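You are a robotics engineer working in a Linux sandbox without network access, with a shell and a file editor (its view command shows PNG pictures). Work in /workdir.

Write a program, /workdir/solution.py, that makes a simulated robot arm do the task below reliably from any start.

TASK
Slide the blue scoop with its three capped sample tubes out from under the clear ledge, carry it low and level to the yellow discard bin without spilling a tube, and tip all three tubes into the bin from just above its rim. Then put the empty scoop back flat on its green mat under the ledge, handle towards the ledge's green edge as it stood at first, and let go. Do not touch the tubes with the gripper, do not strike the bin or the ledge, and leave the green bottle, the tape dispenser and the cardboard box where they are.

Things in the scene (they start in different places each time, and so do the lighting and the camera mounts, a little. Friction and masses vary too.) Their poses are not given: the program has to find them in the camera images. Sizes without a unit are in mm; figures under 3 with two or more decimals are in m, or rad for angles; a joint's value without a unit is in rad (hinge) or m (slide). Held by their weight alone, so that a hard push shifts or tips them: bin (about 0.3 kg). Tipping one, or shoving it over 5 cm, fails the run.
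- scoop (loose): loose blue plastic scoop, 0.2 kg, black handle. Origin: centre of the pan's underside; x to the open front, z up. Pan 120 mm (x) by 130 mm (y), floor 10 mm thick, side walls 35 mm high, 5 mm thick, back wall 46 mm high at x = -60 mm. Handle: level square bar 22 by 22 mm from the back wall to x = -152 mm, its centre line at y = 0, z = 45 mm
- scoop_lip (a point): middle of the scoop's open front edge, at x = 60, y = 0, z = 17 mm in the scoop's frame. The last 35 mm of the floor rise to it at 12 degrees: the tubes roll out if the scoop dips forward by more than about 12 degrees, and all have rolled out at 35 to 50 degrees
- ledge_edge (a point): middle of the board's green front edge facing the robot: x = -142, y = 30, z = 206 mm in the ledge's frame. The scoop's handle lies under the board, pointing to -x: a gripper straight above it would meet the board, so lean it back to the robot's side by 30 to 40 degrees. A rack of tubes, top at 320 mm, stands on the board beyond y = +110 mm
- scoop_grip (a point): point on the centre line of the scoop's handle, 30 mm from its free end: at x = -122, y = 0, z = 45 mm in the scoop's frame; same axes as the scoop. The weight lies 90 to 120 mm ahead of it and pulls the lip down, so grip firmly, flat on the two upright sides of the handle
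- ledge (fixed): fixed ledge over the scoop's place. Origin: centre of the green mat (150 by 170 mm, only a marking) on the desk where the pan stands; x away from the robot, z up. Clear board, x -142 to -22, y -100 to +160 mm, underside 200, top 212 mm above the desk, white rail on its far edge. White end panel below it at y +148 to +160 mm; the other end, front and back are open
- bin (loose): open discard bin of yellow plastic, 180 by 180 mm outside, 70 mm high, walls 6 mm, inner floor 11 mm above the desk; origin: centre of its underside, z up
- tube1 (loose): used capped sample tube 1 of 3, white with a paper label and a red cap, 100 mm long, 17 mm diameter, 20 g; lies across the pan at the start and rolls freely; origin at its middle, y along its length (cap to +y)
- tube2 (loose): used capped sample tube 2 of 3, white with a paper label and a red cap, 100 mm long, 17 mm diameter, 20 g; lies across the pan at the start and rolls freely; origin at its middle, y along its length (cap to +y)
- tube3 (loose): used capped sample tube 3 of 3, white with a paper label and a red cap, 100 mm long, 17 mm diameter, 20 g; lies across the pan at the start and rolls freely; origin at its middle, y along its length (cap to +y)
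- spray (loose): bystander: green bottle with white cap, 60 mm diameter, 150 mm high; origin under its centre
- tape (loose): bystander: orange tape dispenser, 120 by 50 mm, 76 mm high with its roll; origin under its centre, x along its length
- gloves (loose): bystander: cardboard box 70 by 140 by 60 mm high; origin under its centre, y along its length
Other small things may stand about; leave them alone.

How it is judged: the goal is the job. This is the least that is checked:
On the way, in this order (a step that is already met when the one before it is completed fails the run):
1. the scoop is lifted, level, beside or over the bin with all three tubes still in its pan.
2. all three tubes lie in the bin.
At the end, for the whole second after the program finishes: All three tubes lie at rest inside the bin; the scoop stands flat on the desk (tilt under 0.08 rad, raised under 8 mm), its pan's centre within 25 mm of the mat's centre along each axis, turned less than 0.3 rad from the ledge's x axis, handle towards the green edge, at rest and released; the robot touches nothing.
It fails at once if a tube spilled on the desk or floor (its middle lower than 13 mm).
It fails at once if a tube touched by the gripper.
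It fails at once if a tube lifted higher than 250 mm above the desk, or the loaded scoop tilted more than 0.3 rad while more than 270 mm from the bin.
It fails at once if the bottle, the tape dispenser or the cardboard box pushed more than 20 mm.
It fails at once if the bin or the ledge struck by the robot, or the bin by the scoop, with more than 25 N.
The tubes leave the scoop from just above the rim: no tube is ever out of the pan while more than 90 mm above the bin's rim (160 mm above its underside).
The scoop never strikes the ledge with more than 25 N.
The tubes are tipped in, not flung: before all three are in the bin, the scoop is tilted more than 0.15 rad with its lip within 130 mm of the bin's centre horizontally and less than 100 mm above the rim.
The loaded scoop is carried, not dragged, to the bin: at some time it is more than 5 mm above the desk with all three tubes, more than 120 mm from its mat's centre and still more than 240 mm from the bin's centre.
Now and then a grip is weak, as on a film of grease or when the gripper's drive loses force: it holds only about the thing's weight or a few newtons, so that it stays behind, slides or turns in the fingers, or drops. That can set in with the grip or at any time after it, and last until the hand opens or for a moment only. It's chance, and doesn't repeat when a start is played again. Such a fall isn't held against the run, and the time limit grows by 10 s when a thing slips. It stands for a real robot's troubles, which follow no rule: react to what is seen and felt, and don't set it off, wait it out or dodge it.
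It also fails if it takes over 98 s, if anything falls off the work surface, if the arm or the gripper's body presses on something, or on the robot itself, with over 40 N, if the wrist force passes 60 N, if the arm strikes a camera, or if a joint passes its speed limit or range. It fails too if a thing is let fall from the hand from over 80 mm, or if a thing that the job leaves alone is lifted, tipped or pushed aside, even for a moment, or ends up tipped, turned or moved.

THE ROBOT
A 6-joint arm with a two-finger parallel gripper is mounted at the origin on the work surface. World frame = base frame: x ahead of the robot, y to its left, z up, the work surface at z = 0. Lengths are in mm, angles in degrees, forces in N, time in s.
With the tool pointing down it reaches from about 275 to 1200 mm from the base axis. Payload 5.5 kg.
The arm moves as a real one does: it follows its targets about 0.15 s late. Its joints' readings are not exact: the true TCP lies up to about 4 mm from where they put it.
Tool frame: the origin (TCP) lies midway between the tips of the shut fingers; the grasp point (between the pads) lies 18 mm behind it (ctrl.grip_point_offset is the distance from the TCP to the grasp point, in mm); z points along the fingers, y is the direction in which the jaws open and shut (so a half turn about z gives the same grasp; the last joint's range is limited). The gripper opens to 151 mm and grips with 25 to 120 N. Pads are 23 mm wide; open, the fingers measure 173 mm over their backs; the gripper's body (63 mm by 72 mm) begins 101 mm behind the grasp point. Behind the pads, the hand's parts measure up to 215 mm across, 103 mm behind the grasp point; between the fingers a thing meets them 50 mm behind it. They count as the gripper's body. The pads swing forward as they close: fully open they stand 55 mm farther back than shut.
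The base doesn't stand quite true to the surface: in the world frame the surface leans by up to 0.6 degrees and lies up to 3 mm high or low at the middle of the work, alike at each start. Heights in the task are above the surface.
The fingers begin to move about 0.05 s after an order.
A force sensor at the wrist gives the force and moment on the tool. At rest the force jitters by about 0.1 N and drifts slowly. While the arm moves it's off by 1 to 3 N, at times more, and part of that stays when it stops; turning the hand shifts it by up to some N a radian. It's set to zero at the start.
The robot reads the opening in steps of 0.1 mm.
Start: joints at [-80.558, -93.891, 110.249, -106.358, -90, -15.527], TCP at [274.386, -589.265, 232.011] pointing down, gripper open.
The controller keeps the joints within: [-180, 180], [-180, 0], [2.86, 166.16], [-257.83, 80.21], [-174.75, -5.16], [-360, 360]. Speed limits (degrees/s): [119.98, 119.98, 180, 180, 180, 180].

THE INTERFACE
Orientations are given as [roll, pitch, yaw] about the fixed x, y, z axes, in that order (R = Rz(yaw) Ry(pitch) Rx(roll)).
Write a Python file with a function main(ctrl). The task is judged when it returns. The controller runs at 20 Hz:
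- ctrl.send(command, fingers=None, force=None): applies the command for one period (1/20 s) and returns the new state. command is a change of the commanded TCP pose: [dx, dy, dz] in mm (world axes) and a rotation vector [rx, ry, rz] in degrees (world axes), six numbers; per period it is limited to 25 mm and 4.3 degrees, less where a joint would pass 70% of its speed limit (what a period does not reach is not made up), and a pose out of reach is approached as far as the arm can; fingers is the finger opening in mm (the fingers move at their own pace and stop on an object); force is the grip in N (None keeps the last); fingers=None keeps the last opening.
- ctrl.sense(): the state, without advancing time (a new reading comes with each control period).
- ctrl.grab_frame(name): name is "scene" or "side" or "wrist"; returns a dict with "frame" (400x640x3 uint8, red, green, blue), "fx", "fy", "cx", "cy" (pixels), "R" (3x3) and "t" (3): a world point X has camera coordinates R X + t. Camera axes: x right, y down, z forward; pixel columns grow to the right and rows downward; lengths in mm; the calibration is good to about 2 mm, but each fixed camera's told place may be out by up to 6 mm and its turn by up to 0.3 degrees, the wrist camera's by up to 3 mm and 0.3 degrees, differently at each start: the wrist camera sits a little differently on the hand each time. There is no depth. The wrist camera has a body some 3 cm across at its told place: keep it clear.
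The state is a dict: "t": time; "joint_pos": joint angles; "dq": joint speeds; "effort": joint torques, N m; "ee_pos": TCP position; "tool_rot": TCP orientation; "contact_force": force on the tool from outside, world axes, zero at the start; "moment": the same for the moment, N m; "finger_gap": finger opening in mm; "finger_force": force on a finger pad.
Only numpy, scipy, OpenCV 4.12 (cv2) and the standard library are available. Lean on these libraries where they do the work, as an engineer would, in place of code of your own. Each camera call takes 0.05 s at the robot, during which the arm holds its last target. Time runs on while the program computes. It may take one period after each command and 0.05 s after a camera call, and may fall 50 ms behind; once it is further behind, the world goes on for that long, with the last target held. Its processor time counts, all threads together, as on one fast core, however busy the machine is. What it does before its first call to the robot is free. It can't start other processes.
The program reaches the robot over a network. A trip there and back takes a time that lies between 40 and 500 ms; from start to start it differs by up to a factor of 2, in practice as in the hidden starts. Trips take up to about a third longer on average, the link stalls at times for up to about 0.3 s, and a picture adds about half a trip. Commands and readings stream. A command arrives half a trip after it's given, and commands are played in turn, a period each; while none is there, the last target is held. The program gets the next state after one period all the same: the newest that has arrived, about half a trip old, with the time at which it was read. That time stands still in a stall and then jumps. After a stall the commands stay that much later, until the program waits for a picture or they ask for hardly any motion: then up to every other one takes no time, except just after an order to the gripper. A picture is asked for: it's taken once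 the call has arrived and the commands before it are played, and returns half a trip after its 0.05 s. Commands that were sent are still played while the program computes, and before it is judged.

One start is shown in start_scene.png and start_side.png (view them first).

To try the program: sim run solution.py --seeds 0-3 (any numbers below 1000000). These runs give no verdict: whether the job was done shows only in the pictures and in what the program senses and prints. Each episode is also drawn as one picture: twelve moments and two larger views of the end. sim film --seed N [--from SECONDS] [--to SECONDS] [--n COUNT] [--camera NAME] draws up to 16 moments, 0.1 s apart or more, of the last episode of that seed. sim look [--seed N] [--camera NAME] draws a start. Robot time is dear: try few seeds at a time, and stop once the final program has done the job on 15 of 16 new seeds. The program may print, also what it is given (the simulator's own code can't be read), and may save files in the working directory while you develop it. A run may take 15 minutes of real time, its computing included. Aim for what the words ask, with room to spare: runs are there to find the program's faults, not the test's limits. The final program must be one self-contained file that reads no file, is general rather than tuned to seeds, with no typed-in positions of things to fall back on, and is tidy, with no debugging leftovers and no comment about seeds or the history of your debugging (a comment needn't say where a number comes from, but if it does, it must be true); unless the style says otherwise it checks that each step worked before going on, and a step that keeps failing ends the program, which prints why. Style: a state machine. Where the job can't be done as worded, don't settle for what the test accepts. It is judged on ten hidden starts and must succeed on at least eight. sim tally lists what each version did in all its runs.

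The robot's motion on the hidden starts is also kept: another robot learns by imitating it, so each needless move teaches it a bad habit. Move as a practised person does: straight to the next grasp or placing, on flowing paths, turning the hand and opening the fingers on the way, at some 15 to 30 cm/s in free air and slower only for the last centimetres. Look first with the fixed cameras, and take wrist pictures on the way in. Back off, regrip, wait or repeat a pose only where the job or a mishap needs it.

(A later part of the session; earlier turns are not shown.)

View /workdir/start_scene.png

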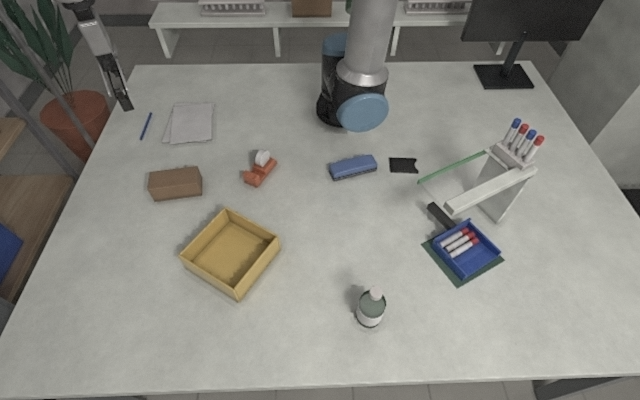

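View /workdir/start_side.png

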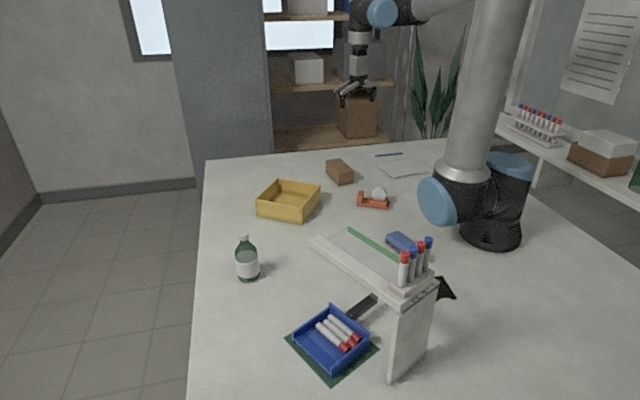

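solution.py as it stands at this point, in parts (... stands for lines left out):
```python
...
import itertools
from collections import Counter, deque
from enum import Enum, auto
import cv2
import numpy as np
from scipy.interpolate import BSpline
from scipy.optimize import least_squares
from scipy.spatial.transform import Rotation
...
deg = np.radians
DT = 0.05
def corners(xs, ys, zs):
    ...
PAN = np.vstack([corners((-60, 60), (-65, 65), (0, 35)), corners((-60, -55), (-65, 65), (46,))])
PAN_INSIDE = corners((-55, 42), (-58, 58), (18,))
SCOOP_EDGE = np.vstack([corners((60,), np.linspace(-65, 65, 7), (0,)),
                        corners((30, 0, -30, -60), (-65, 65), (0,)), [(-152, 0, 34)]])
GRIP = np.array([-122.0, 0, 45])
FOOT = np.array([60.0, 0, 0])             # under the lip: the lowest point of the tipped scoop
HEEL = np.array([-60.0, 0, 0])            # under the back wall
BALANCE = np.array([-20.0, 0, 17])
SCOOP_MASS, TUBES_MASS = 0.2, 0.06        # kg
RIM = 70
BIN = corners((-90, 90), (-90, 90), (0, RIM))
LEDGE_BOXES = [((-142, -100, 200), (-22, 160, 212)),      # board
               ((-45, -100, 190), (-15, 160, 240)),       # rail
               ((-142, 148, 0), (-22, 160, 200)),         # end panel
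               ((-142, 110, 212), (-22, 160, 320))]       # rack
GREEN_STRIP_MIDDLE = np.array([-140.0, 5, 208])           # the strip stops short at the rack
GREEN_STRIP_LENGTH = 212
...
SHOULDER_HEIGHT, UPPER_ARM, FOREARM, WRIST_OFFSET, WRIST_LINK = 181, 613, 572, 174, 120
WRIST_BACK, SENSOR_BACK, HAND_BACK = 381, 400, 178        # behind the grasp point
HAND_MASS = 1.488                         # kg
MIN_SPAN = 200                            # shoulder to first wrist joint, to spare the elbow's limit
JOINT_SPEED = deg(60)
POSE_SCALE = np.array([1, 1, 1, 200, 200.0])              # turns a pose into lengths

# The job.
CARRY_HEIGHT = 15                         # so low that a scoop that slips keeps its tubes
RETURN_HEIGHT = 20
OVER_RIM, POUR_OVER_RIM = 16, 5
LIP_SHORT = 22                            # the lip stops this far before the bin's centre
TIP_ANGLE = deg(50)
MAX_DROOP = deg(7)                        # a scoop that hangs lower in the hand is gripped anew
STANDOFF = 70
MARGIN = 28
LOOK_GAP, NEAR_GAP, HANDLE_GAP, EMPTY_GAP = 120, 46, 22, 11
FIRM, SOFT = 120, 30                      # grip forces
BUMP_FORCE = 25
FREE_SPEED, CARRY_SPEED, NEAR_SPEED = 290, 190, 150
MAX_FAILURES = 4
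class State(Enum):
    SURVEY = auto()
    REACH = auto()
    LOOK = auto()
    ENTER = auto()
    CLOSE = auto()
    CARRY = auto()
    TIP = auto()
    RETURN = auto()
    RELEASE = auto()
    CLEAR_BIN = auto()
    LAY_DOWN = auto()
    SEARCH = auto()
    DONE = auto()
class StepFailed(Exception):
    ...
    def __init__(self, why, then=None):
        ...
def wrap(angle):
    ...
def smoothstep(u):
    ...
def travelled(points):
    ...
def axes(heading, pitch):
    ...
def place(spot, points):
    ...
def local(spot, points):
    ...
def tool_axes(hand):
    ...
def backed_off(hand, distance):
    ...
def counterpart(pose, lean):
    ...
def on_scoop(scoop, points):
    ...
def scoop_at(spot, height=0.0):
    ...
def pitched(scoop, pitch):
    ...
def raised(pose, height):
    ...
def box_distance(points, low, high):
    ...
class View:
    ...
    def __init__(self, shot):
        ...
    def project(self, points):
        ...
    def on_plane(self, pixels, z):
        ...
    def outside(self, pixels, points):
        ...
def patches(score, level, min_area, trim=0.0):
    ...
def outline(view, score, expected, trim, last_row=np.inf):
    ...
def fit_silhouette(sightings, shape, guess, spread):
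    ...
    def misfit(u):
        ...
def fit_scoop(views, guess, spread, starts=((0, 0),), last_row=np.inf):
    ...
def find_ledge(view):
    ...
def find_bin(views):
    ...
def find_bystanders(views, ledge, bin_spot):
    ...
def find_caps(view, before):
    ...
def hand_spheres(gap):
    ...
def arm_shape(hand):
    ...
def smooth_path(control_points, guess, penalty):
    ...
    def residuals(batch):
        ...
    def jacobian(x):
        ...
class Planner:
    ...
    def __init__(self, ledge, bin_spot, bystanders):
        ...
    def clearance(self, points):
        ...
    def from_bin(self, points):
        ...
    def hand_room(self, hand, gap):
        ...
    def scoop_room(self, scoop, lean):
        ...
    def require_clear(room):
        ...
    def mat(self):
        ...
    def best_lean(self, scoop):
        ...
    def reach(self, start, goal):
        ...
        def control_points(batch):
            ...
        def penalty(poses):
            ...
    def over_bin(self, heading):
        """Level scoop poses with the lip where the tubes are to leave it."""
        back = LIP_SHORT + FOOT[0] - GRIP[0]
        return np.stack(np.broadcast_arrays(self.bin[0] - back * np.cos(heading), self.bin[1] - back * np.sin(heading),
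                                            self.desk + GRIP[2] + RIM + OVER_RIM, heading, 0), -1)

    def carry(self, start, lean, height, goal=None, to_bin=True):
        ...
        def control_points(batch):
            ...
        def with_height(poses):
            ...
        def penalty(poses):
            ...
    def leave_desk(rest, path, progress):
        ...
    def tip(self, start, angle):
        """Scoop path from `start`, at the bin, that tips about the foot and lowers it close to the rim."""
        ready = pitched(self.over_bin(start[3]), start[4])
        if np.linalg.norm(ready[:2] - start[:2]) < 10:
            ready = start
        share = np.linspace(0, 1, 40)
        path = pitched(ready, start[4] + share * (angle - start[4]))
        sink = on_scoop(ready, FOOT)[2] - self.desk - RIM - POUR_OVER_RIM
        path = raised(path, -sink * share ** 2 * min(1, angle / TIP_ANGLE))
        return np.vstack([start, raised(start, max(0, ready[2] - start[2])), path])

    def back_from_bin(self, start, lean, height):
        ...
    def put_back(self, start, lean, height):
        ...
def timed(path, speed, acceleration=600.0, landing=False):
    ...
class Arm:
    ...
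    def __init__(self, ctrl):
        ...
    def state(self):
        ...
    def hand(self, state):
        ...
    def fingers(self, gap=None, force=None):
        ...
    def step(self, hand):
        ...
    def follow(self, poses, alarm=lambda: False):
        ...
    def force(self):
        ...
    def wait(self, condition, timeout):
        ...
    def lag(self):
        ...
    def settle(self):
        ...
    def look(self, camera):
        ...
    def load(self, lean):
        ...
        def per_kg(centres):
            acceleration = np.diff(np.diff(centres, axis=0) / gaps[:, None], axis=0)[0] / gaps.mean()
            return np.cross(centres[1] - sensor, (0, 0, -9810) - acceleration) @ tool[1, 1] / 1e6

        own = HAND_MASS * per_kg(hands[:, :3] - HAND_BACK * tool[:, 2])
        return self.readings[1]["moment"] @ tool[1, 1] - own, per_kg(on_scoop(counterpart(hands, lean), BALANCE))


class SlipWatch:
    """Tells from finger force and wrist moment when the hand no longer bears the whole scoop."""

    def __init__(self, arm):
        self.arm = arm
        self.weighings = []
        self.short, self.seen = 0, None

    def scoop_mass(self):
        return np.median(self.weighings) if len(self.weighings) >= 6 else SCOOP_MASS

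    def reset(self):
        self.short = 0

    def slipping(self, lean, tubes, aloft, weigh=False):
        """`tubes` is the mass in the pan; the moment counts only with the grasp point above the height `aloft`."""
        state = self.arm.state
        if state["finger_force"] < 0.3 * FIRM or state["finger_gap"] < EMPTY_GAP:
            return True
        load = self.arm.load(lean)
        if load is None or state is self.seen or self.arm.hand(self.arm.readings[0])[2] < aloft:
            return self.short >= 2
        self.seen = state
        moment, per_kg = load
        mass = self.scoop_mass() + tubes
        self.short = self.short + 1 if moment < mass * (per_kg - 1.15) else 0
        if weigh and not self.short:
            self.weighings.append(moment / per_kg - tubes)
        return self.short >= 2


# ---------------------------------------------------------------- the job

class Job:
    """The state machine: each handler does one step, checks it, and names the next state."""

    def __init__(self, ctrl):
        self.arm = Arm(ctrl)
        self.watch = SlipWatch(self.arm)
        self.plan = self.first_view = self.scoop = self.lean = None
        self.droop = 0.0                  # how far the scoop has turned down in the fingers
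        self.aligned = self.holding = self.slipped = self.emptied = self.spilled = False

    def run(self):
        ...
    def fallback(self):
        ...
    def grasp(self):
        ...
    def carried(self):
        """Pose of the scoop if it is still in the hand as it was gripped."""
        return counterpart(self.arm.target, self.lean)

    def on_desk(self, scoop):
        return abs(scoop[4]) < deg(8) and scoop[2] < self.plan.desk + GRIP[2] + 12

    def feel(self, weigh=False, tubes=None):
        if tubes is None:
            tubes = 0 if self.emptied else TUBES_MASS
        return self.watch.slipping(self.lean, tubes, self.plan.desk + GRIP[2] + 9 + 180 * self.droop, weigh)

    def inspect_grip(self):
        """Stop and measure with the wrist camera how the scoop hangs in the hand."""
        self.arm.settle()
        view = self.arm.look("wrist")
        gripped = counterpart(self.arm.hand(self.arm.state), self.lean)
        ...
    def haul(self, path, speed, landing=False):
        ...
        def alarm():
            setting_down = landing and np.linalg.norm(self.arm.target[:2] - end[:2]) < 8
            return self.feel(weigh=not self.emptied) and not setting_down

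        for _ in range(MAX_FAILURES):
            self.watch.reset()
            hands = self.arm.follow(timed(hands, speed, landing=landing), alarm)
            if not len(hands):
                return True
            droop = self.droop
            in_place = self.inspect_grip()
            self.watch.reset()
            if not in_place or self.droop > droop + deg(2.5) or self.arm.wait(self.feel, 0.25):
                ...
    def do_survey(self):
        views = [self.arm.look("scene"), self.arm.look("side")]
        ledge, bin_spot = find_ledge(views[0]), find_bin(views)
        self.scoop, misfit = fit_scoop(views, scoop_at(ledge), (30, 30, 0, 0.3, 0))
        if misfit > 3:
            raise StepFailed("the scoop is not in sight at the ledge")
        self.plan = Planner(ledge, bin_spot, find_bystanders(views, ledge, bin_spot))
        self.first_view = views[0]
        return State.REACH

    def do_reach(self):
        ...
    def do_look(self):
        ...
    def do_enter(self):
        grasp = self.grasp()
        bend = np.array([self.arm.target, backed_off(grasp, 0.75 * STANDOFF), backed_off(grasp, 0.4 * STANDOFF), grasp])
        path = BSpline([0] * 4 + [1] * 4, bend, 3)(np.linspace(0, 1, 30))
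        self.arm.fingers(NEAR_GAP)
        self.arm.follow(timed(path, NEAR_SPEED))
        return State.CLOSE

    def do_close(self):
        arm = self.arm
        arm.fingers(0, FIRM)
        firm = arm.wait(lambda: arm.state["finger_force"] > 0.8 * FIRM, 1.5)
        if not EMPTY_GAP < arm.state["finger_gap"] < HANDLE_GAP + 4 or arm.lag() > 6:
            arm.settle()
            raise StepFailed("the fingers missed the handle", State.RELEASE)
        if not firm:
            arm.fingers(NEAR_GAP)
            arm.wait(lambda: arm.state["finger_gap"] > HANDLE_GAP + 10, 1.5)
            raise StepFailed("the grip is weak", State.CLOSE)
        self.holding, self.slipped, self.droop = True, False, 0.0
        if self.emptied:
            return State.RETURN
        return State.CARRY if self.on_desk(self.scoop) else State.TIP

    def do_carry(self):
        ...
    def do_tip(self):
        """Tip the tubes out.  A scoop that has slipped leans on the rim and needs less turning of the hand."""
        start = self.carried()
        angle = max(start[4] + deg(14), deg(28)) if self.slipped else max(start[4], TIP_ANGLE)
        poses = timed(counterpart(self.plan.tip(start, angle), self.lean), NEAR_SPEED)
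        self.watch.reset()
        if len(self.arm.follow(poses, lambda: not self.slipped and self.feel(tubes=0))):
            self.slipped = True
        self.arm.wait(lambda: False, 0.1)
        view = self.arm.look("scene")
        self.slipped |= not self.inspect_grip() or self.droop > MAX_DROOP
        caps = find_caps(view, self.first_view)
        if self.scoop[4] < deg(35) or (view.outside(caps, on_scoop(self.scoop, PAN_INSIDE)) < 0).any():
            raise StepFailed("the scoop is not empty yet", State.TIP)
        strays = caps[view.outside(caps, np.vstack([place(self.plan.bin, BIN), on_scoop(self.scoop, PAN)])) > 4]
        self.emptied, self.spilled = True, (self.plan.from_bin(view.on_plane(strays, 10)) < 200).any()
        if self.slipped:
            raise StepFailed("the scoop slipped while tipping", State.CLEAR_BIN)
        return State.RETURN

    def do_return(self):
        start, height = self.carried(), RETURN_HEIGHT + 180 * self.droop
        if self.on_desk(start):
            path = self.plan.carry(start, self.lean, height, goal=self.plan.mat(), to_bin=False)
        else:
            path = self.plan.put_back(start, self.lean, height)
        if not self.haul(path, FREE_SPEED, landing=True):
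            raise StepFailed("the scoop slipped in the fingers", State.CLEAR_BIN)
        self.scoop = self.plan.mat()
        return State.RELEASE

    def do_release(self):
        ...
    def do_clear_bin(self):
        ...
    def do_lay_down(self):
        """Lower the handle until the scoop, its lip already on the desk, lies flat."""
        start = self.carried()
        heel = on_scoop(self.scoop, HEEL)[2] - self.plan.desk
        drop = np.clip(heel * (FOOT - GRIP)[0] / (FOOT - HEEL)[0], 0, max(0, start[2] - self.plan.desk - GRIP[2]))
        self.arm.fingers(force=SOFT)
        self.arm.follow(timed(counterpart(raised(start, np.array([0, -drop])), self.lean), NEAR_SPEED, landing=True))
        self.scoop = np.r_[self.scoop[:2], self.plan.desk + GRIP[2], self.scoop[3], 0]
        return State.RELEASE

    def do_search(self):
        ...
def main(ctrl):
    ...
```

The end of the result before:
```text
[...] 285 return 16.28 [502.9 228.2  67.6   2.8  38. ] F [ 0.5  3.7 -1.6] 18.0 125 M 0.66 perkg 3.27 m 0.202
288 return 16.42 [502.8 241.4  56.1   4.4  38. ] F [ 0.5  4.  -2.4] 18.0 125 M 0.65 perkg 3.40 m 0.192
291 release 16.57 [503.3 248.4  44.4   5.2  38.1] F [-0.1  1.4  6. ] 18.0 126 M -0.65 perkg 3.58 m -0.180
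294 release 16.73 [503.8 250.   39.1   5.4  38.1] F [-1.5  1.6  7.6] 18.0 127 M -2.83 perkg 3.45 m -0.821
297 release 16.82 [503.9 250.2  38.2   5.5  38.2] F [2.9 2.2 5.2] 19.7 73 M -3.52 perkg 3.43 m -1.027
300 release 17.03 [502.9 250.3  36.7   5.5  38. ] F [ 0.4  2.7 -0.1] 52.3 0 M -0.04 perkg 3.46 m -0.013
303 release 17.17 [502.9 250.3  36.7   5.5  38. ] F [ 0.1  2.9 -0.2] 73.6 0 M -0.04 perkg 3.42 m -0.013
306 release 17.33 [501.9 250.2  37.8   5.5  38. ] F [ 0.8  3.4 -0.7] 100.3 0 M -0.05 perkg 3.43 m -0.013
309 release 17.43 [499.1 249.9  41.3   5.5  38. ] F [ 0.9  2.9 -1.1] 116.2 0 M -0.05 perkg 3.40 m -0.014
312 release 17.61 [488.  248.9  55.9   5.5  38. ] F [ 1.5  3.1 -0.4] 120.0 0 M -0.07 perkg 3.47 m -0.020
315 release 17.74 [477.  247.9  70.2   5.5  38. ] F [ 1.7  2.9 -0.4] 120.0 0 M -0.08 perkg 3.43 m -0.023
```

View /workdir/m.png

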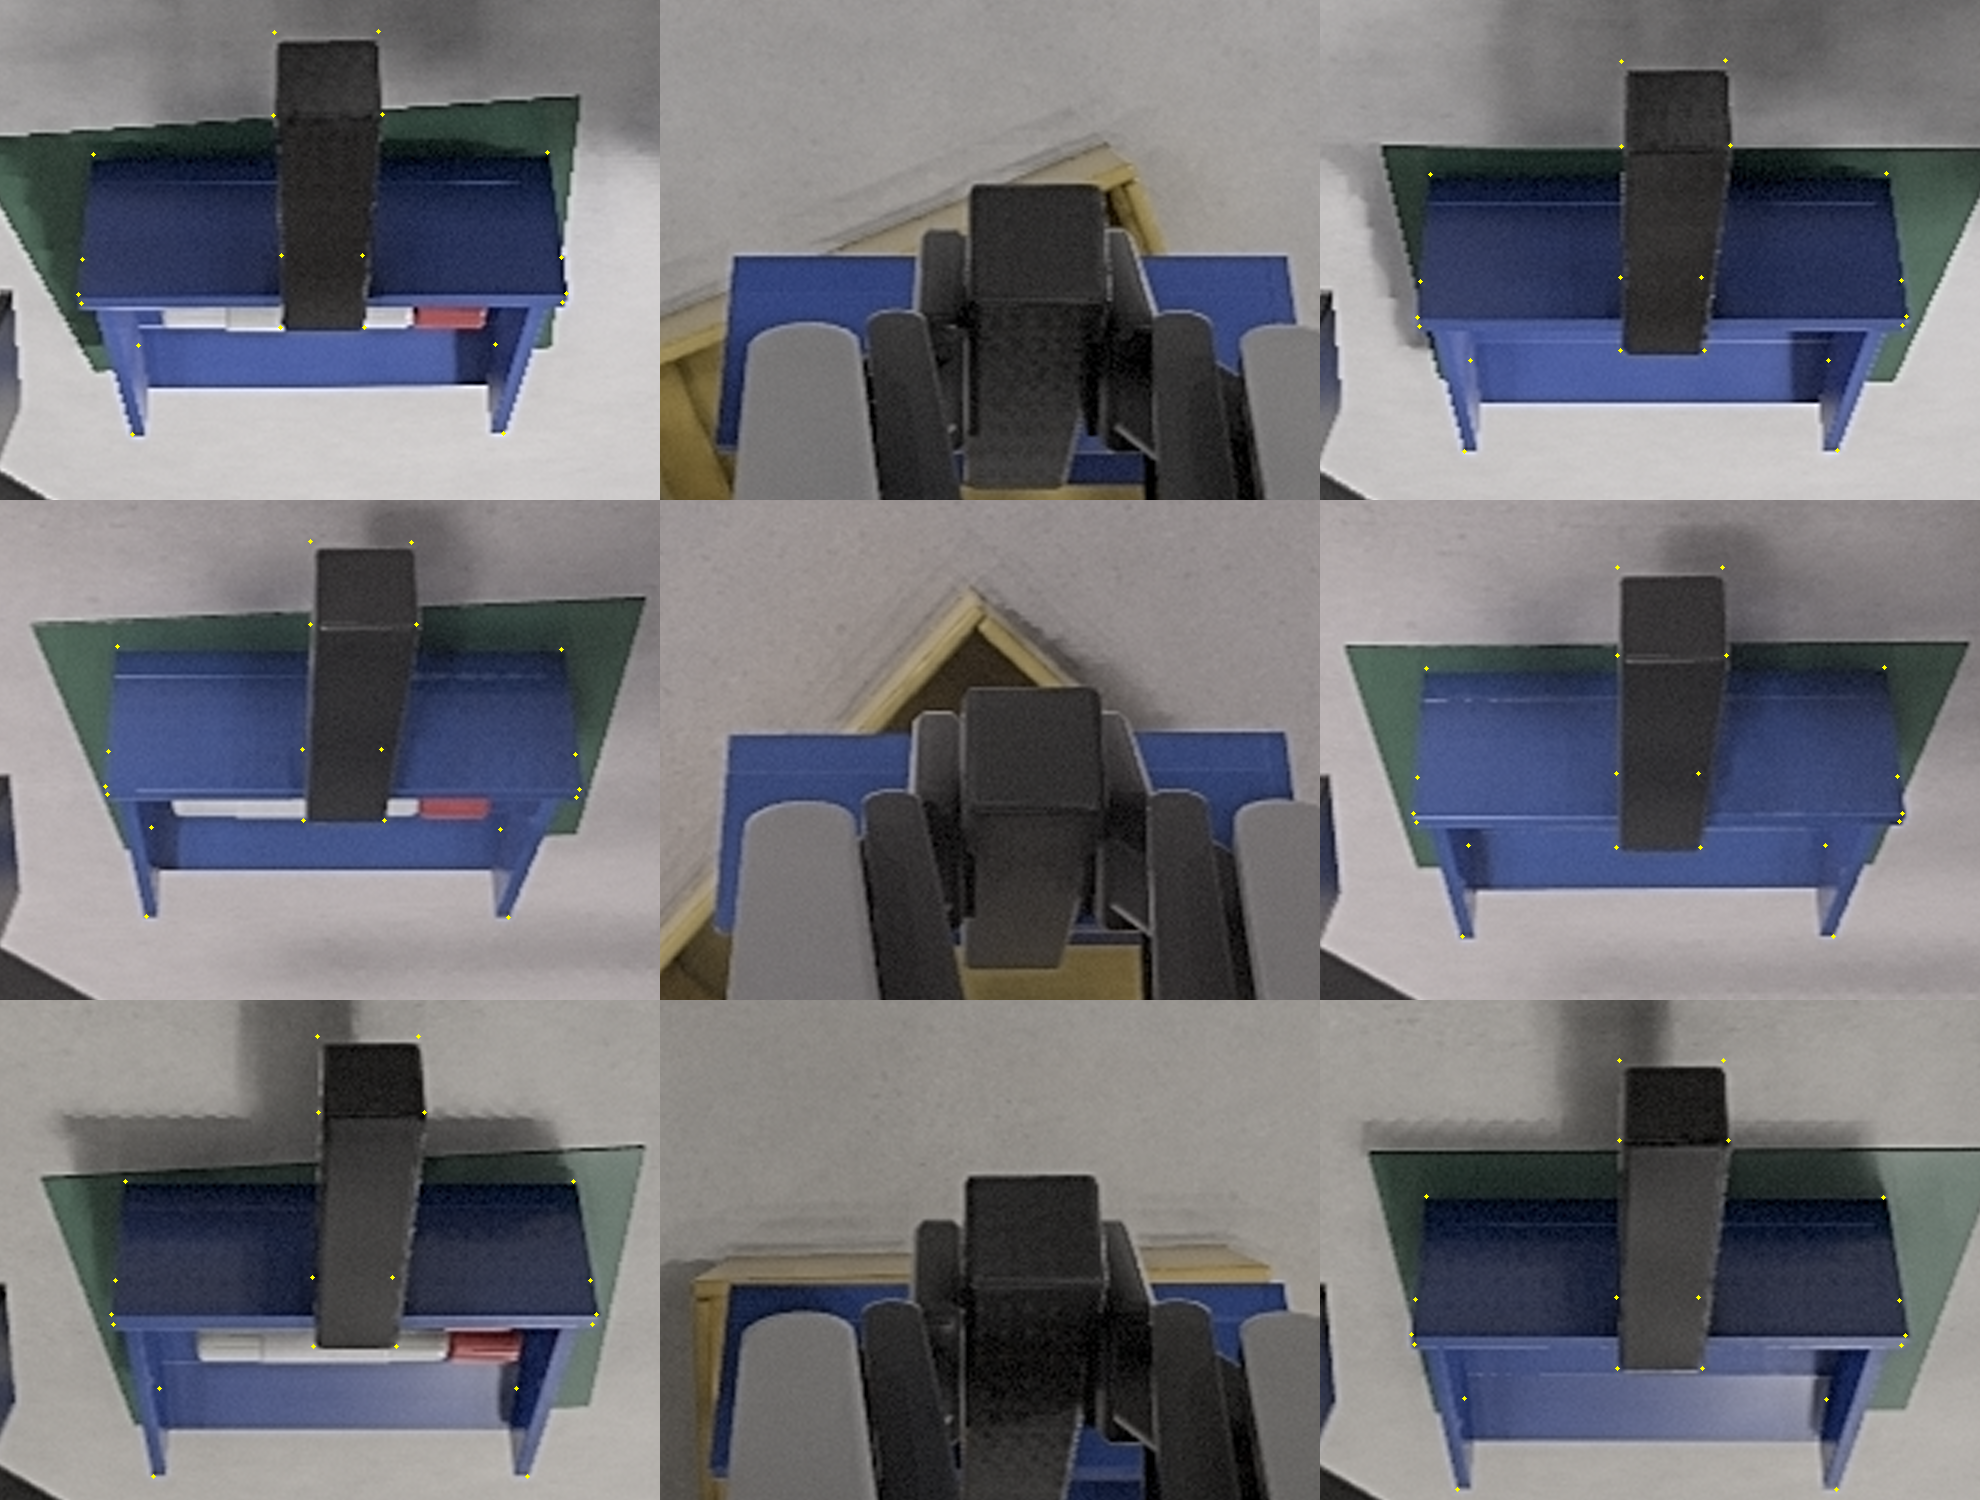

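```bash
cd /workdir; python3 - <<'E'
s=open('solution.py').read()
def rep(a,b):
    global s
    assert s.count(a)==1,a
    s=s.replace(a,b)
rep("OVER_RIM, POUR_OVER_RIM = 16, 5","OVER_RIM, POUR_OVER_RIM = 20, 5")
rep("-sink * share ** 2 * min","-sink * share * min")
rep("self.scoop, misfit = fit_scoop(views, scoop_at(ledge), (30, 30, 0, 0.3, 0))\n        if misfit > 3:","self.scoop, misfit = fit_scoop(views[:1], scoop_at(ledge), (30, 30, 0, 0.3, 0))\n        if misfit > 2:")
a=s.index("class SlipWatch:"); b=s.index("# ---------------------------------------------------------------- the job")
s=s[:a]+'''class SlipWatch:
    """Tells from finger force and wrist moment when the hand no longer bears the whole scoop."""

    LOST_SHARE = 1.15         # N m per kg: a third of the level scoop's moment

    def __init__(self, arm):
        self.arm = arm
        self.zeros, self.weighings = deque([0.0], 9), []
        self.short, self.seen = 0, None

    def tare(self):
        """Note the moment that the empty hand shows."""
        load = self.arm.load(0.0)
        if load is not None:
            self.zeros.append(load[0])

    def scoop_mass(self):
        return np.median(self.weighings) if len(self.weighings) >= 6 else SCOOP_MASS

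    def reset(self):
        self.short = 0

    def slipping(self, lean, tubes, aloft):
        """`tubes` is the mass in the pan; the moment counts only with the grasp point above the height `aloft`."""
        state = self.arm.state
        if state["finger_force"] < 0.7 * FIRM or state["finger_gap"] < EMPTY_GAP:
            return True
        load = self.arm.load(lean)
        if load is not None and state is not self.seen and self.arm.hand(self.arm.readings[1])[2] > aloft:
            moment, per_kg = load[0] - np.median(self.zeros), load[1]
            light = moment < (self.scoop_mass() + tubes) * (per_kg - self.LOST_SHARE)
            self.short, self.seen = self.short + 1 if light else 0, state
            if tubes and not light:
                self.weighings.append(moment / per_kg - tubes)
        return self.short >= 2


'''+s[b:]
rep('''    def feel(self, weigh=False, tubes=None):
        if tubes is None:
            tubes = 0 if self.emptied else TUBES_MASS
        return self.watch.slipping(self.lean, tubes, self.plan.desk + GRIP[2] + 9 + 180 * self.droop, weigh)
''','''    def slipping(self, loaded):
        aloft = self.rest_height + 6 + LIP_REACH * self.droop
        return self.watch.slipping(self.lean, TUBES_MASS * loaded, aloft)
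''')
rep("return self.feel(weigh=not self.emptied) and not setting_down","return self.slipping(not self.emptied) and not setting_down")
rep("self.arm.wait(self.feel, 0.25)","self.arm.wait(alarm, 0.25)")
rep("RETURN_HEIGHT + 180 * self.droop","RETURN_HEIGHT + LIP_REACH * self.droop")
rep("BALANCE = ","LIP_REACH = FOOT[0] - GRIP[0]\nBALANCE = ")
rep("back = LIP_SHORT + FOOT[0] - GRIP[0]","back = LIP_SHORT + LIP_REACH")
rep("heel * (FOOT - GRIP)[0] / (FOOT - HEEL)[0]","heel * LIP_REACH / (FOOT - HEEL)[0]")
rep("        self.droop = 0.0                  # how","        self.rest_height = 0.0            # of the grasp point, with the scoop on the desk\n        self.droop = 0.0                  # how")
rep("self.arm.follow(timed(path, NEAR_SPEED))\n        return State.CLOSE","self.arm.follow(timed(path, NEAR_SPEED), self.watch.tare)\n        return State.CLOSE")
rep('''        firm = arm.wait(lambda: arm.state["finger_force"] > 0.8 * FIRM, 1.5)
''','''        arm.wait(lambda: arm.state["finger_gap"] < HANDLE_GAP, 1.5)
        firm = arm.wait(lambda: arm.state["finger_force"] > 0.8 * FIRM, 0.5)
''')
rep('''        if self.emptied:
            return State.RETURN
''','''        self.rest_height = self.scoop[2] if self.on_desk(self.scoop) else self.plan.desk + GRIP[2]
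        if self.emptied:
            return State.RETURN
''')
rep('''        if len(self.arm.follow(poses, lambda: not self.slipped and self.feel(tubes=0))):
            self.slipped = True
''','''        self.arm.follow(poses, lambda: not self.slipped and self.slipping(False) and self.carried()[4] < deg(38))
''')
open('solution.py','w').write(s)
E
cat > fault.py <<'E'

class _Fault:
    """test harness: slackens the fingers to imitate a weak grip; readings look as with grease"""
    def __init__(s,c): s.__dict__.update(c=c,phase=0,n=0,want=(None,None))
    def __getattr__(s,k): return getattr(s.c,k)
    def __setattr__(s,k,v): setattr(s.c,k,v) if k in('tag','since','job') else s.__dict__.__setitem__(k,v)
    def fake(s,r):
        if s.phase==1 or (s.phase==2 and s.n<10):
            r=dict(r)
            if _GAP<23: r['finger_force']=120.;r['finger_gap']=18.
        return r
    def sense(s): return s.fake(s.c.sense())
    def send(s,cmd,fingers=None,force=None):
        c=s.c; s.n+=1
        if s.phase==0 and c.tag==_TAG and len(c.rows)-c.since>=_AT: s.phase=1; s.n=0; fingers=_GAP; print('  FAULT on',c.sense()['t'])
        elif s.phase==1 and fingers is not None and fingers>30: s.phase=3
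        elif s.phase==1 and s.n>=_DUR: s.phase=2; s.n=0; fingers=0
        return s.fake(c.send(cmd,fingers=fingers,force=force))
def _wrap(c): return _Fault(c)
E
cat > inj.sh <<'E'
# usage: inj.sh seed tag at dur gap
f=dev_$1.py; cat solution.py logw.py hook.py fault.py > $f; echo "_TAG,_AT,_DUR,_GAP='$2',$3,$4,$5" >> $f; sim run $f --seeds $1; rm $f
E
bash inj.sh 5 carry 20 999 21.9; bash inj.sh 6 tip 2 999 21.9
```

```text
seed 5: ran (24.11 s, 0.22 s of it while the program computed)
  peaks (forces smoothed over 0.04 s; joint_speed as a share of its limit): {'wrist_N': 6.08, 'joint_speed': 0.5}
  printed:
    0.0 survey droop 0.0 m 0.200
        fit 1 [488.6 280.   45.    3.9   0. ] d [-10.6   5.6   0.   -6.6   0. ] m 0.25
    0.8 reach droop 0.0 m 0.200
    5.0 look droop 0.0 m 0.200
        fit 1 [488.5 282.3  36.7   4.7   0. ] d [-0.1  2.3 -8.3  0.8  0. ] m 0.87
    5.4 enter droop 0.0 m 0.200
    6.3 close droop 0.0 m 0.200
    6.9 carry droop 0.0 m 0.200
      FAULT on 7.8833
        fit 1 [498.5  78.   51.5 -27.4   8.2] d [ 1.6  0.  -0.1 -0.9  8.2] m 0.57
    CARRY: the scoop slipped in the fingers.
    9.2 clear_bin droop 8.2 m 0.198
    9.2 lay_down droop 8.2 m 0.198
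    9.7 release droop 8.2 m 0.198
    11.0 look droop 8.2 m 0.198
        fit 1 [496.4  78.   36.6 -26.3   0. ] d [-2.1 -0.1 -0.2  1.   0. ] m 0.62
    11.4 enter droop 8.2 m 0.198
    12.2 close droop 8.2 m 0.198
    12.7 carry droop 0.0 m 0.198
    14.7 tip droop 0.0 m 0.199
        fit 1 [ 559.8 -189.9  232.9  -53.4   52.5] d [-0.3 -0.7 -2.  -0.1  2.5] m 0.03
    17.4 return droop 2.5 m 0.199
    21.1 release droop 2.5 m 0.199
    22.3 look droop 2.5 m 0.199
        fit 1 [500.7 278.3  35.8  10.6   0. ] d [ 1.7 -0.1 -0.9 -0.   0. ] m 0.90
    The scoop is back on its mat, emptied into the bin.
    ledge [618.9 300.8  10.6] desk -8.3 lean 35 off [ 1.7 -0.4 -9.2]
    LOG data/run_71309801_89221.pkl
seed 5 drawn, picture: /workdir/pics/film_23_5.png
1 run
seed 6: ran (32.07 s, 0.31 s of it while the program computed)
  peaks (forces smoothed over 0.04 s; joint_speed as a share of its limit): {'wrist_N': 7.34, 'joint_speed': 0.48}
  printed:
    0.0 survey droop 0.0 m 0.200
        fit 1 [494.2 228.1  45.    9.6   0. ] d [ 7.8 14.5  0.  -2.9  0. ] m 0.54
    0.4 reach droop 0.0 m 0.200
    4.3 look droop 0.0 m 0.200
        fit 1 [491.1 226.2  40.1  10.6   0. ] d [-3.  -1.9 -4.9  1.   0. ] m 0.61
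    4.8 enter droop 0.0 m 0.200
    5.7 close droop 0.0 m 0.200
    6.1 carry droop 0.0 m 0.200
        fit 1 [481.3 183.4  54.7   0.2   6. ] d [ 0.1 -2.3  0.   2.2  5.9] m 0.67
    CARRY: the scoop slipped in the fingers.
    7.4 clear_bin droop 5.9 m 0.200
    7.4 lay_down droop 5.9 m 0.200
    7.9 release droop 5.9 m 0.200
    9.2 look droop 5.9 m 0.200
        fit 1 [481.4 185.9  40.   -2.1   0. ] d [ 0.1  2.5 -0.1 -2.3  0. ] m 0.47
    9.4 enter droop 5.9 m 0.200
    10.3 close droop 5.9 m 0.200
    10.7 carry droop 0.0 m 0.200
        fit 1 [480.6 184.4  45.9  -1.6   1.9] d [-0.4 -0.7  0.3  0.7  1.8] m 0.09
    CARRY: the scoop slipped in the fingers.
    11.6 clear_bin droop 1.8 m 0.200
    11.6 lay_down droop 1.8 m 0.200
    11.9 release droop 1.8 m 0.200
    13.2 look droop 1.8 m 0.200
        fit 1 [481.5 185.2  40.1  -2.3   0. ] d [ 0.9  0.8 -0.1 -0.7  0. ] m 0.57
    13.6 enter droop 1.8 m 0.200
    14.4 close droop 1.8 m 0.200
    14.9 carry droop 0.0 m 0.200
    17.5 tip droop 0.0 m 0.267
      FAULT on 17.5917
        fit 1 [ 483.1 -110.7  176.5  -50.4   26.4] d [ 0.5  0.7  0.3 -0.5  9.3] m 0.03
    TIP: the scoop is not empty yet.
    19.0 tip droop 9.3 m 0.267
        fit 1 [ 500.9 -132.5  207.   -50.4   40.8] d [ 0.3  0.4  0.9 -0.4  9.7] m 0.11
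    TIP: the scoop slipped while tipping.
    20.6 clear_bin droop 9.7 m 0.267
        fit 1 [458.9  70.3  55.4 -28.9   6.4] d [ 0.1 -0.5  0.  -0.   6.4] m 0.11
    24.4 lay_down droop 6.4 m 0.267
    24.8 release droop 6.4 m 0.267
    26.0 look droop 6.4 m 0.267
        fit 1 [460.4  69.5  41.2 -28.7   0. ] d [ 1.5 -0.8  1.   0.3  0. ] m 0.26
    26.4 enter droop 6.4 m 0.267
    27.2 close droop 6.4 m 0.267
    27.7 return droop 0.0 m 0.267
    29.2 release droop 0.0 m 0.267
    30.5 look droop 0.0 m 0.267
        fit 1 [484.3 213.9  39.8  12.6   0. ] d [ 1.3  0.2 -0.3  0.1  0. ] m 0.76
    The scoop is back on its mat, emptied into the bin.
    ledge [602.  240.2  12.5] desk -4.9 lean 37 off [ 1.4  0.1 -5.2]
    LOG data/run_100183630_55977.pkl
seed 6 drawn, picture: /workdir/pics/film_24_6.png
1 run
```

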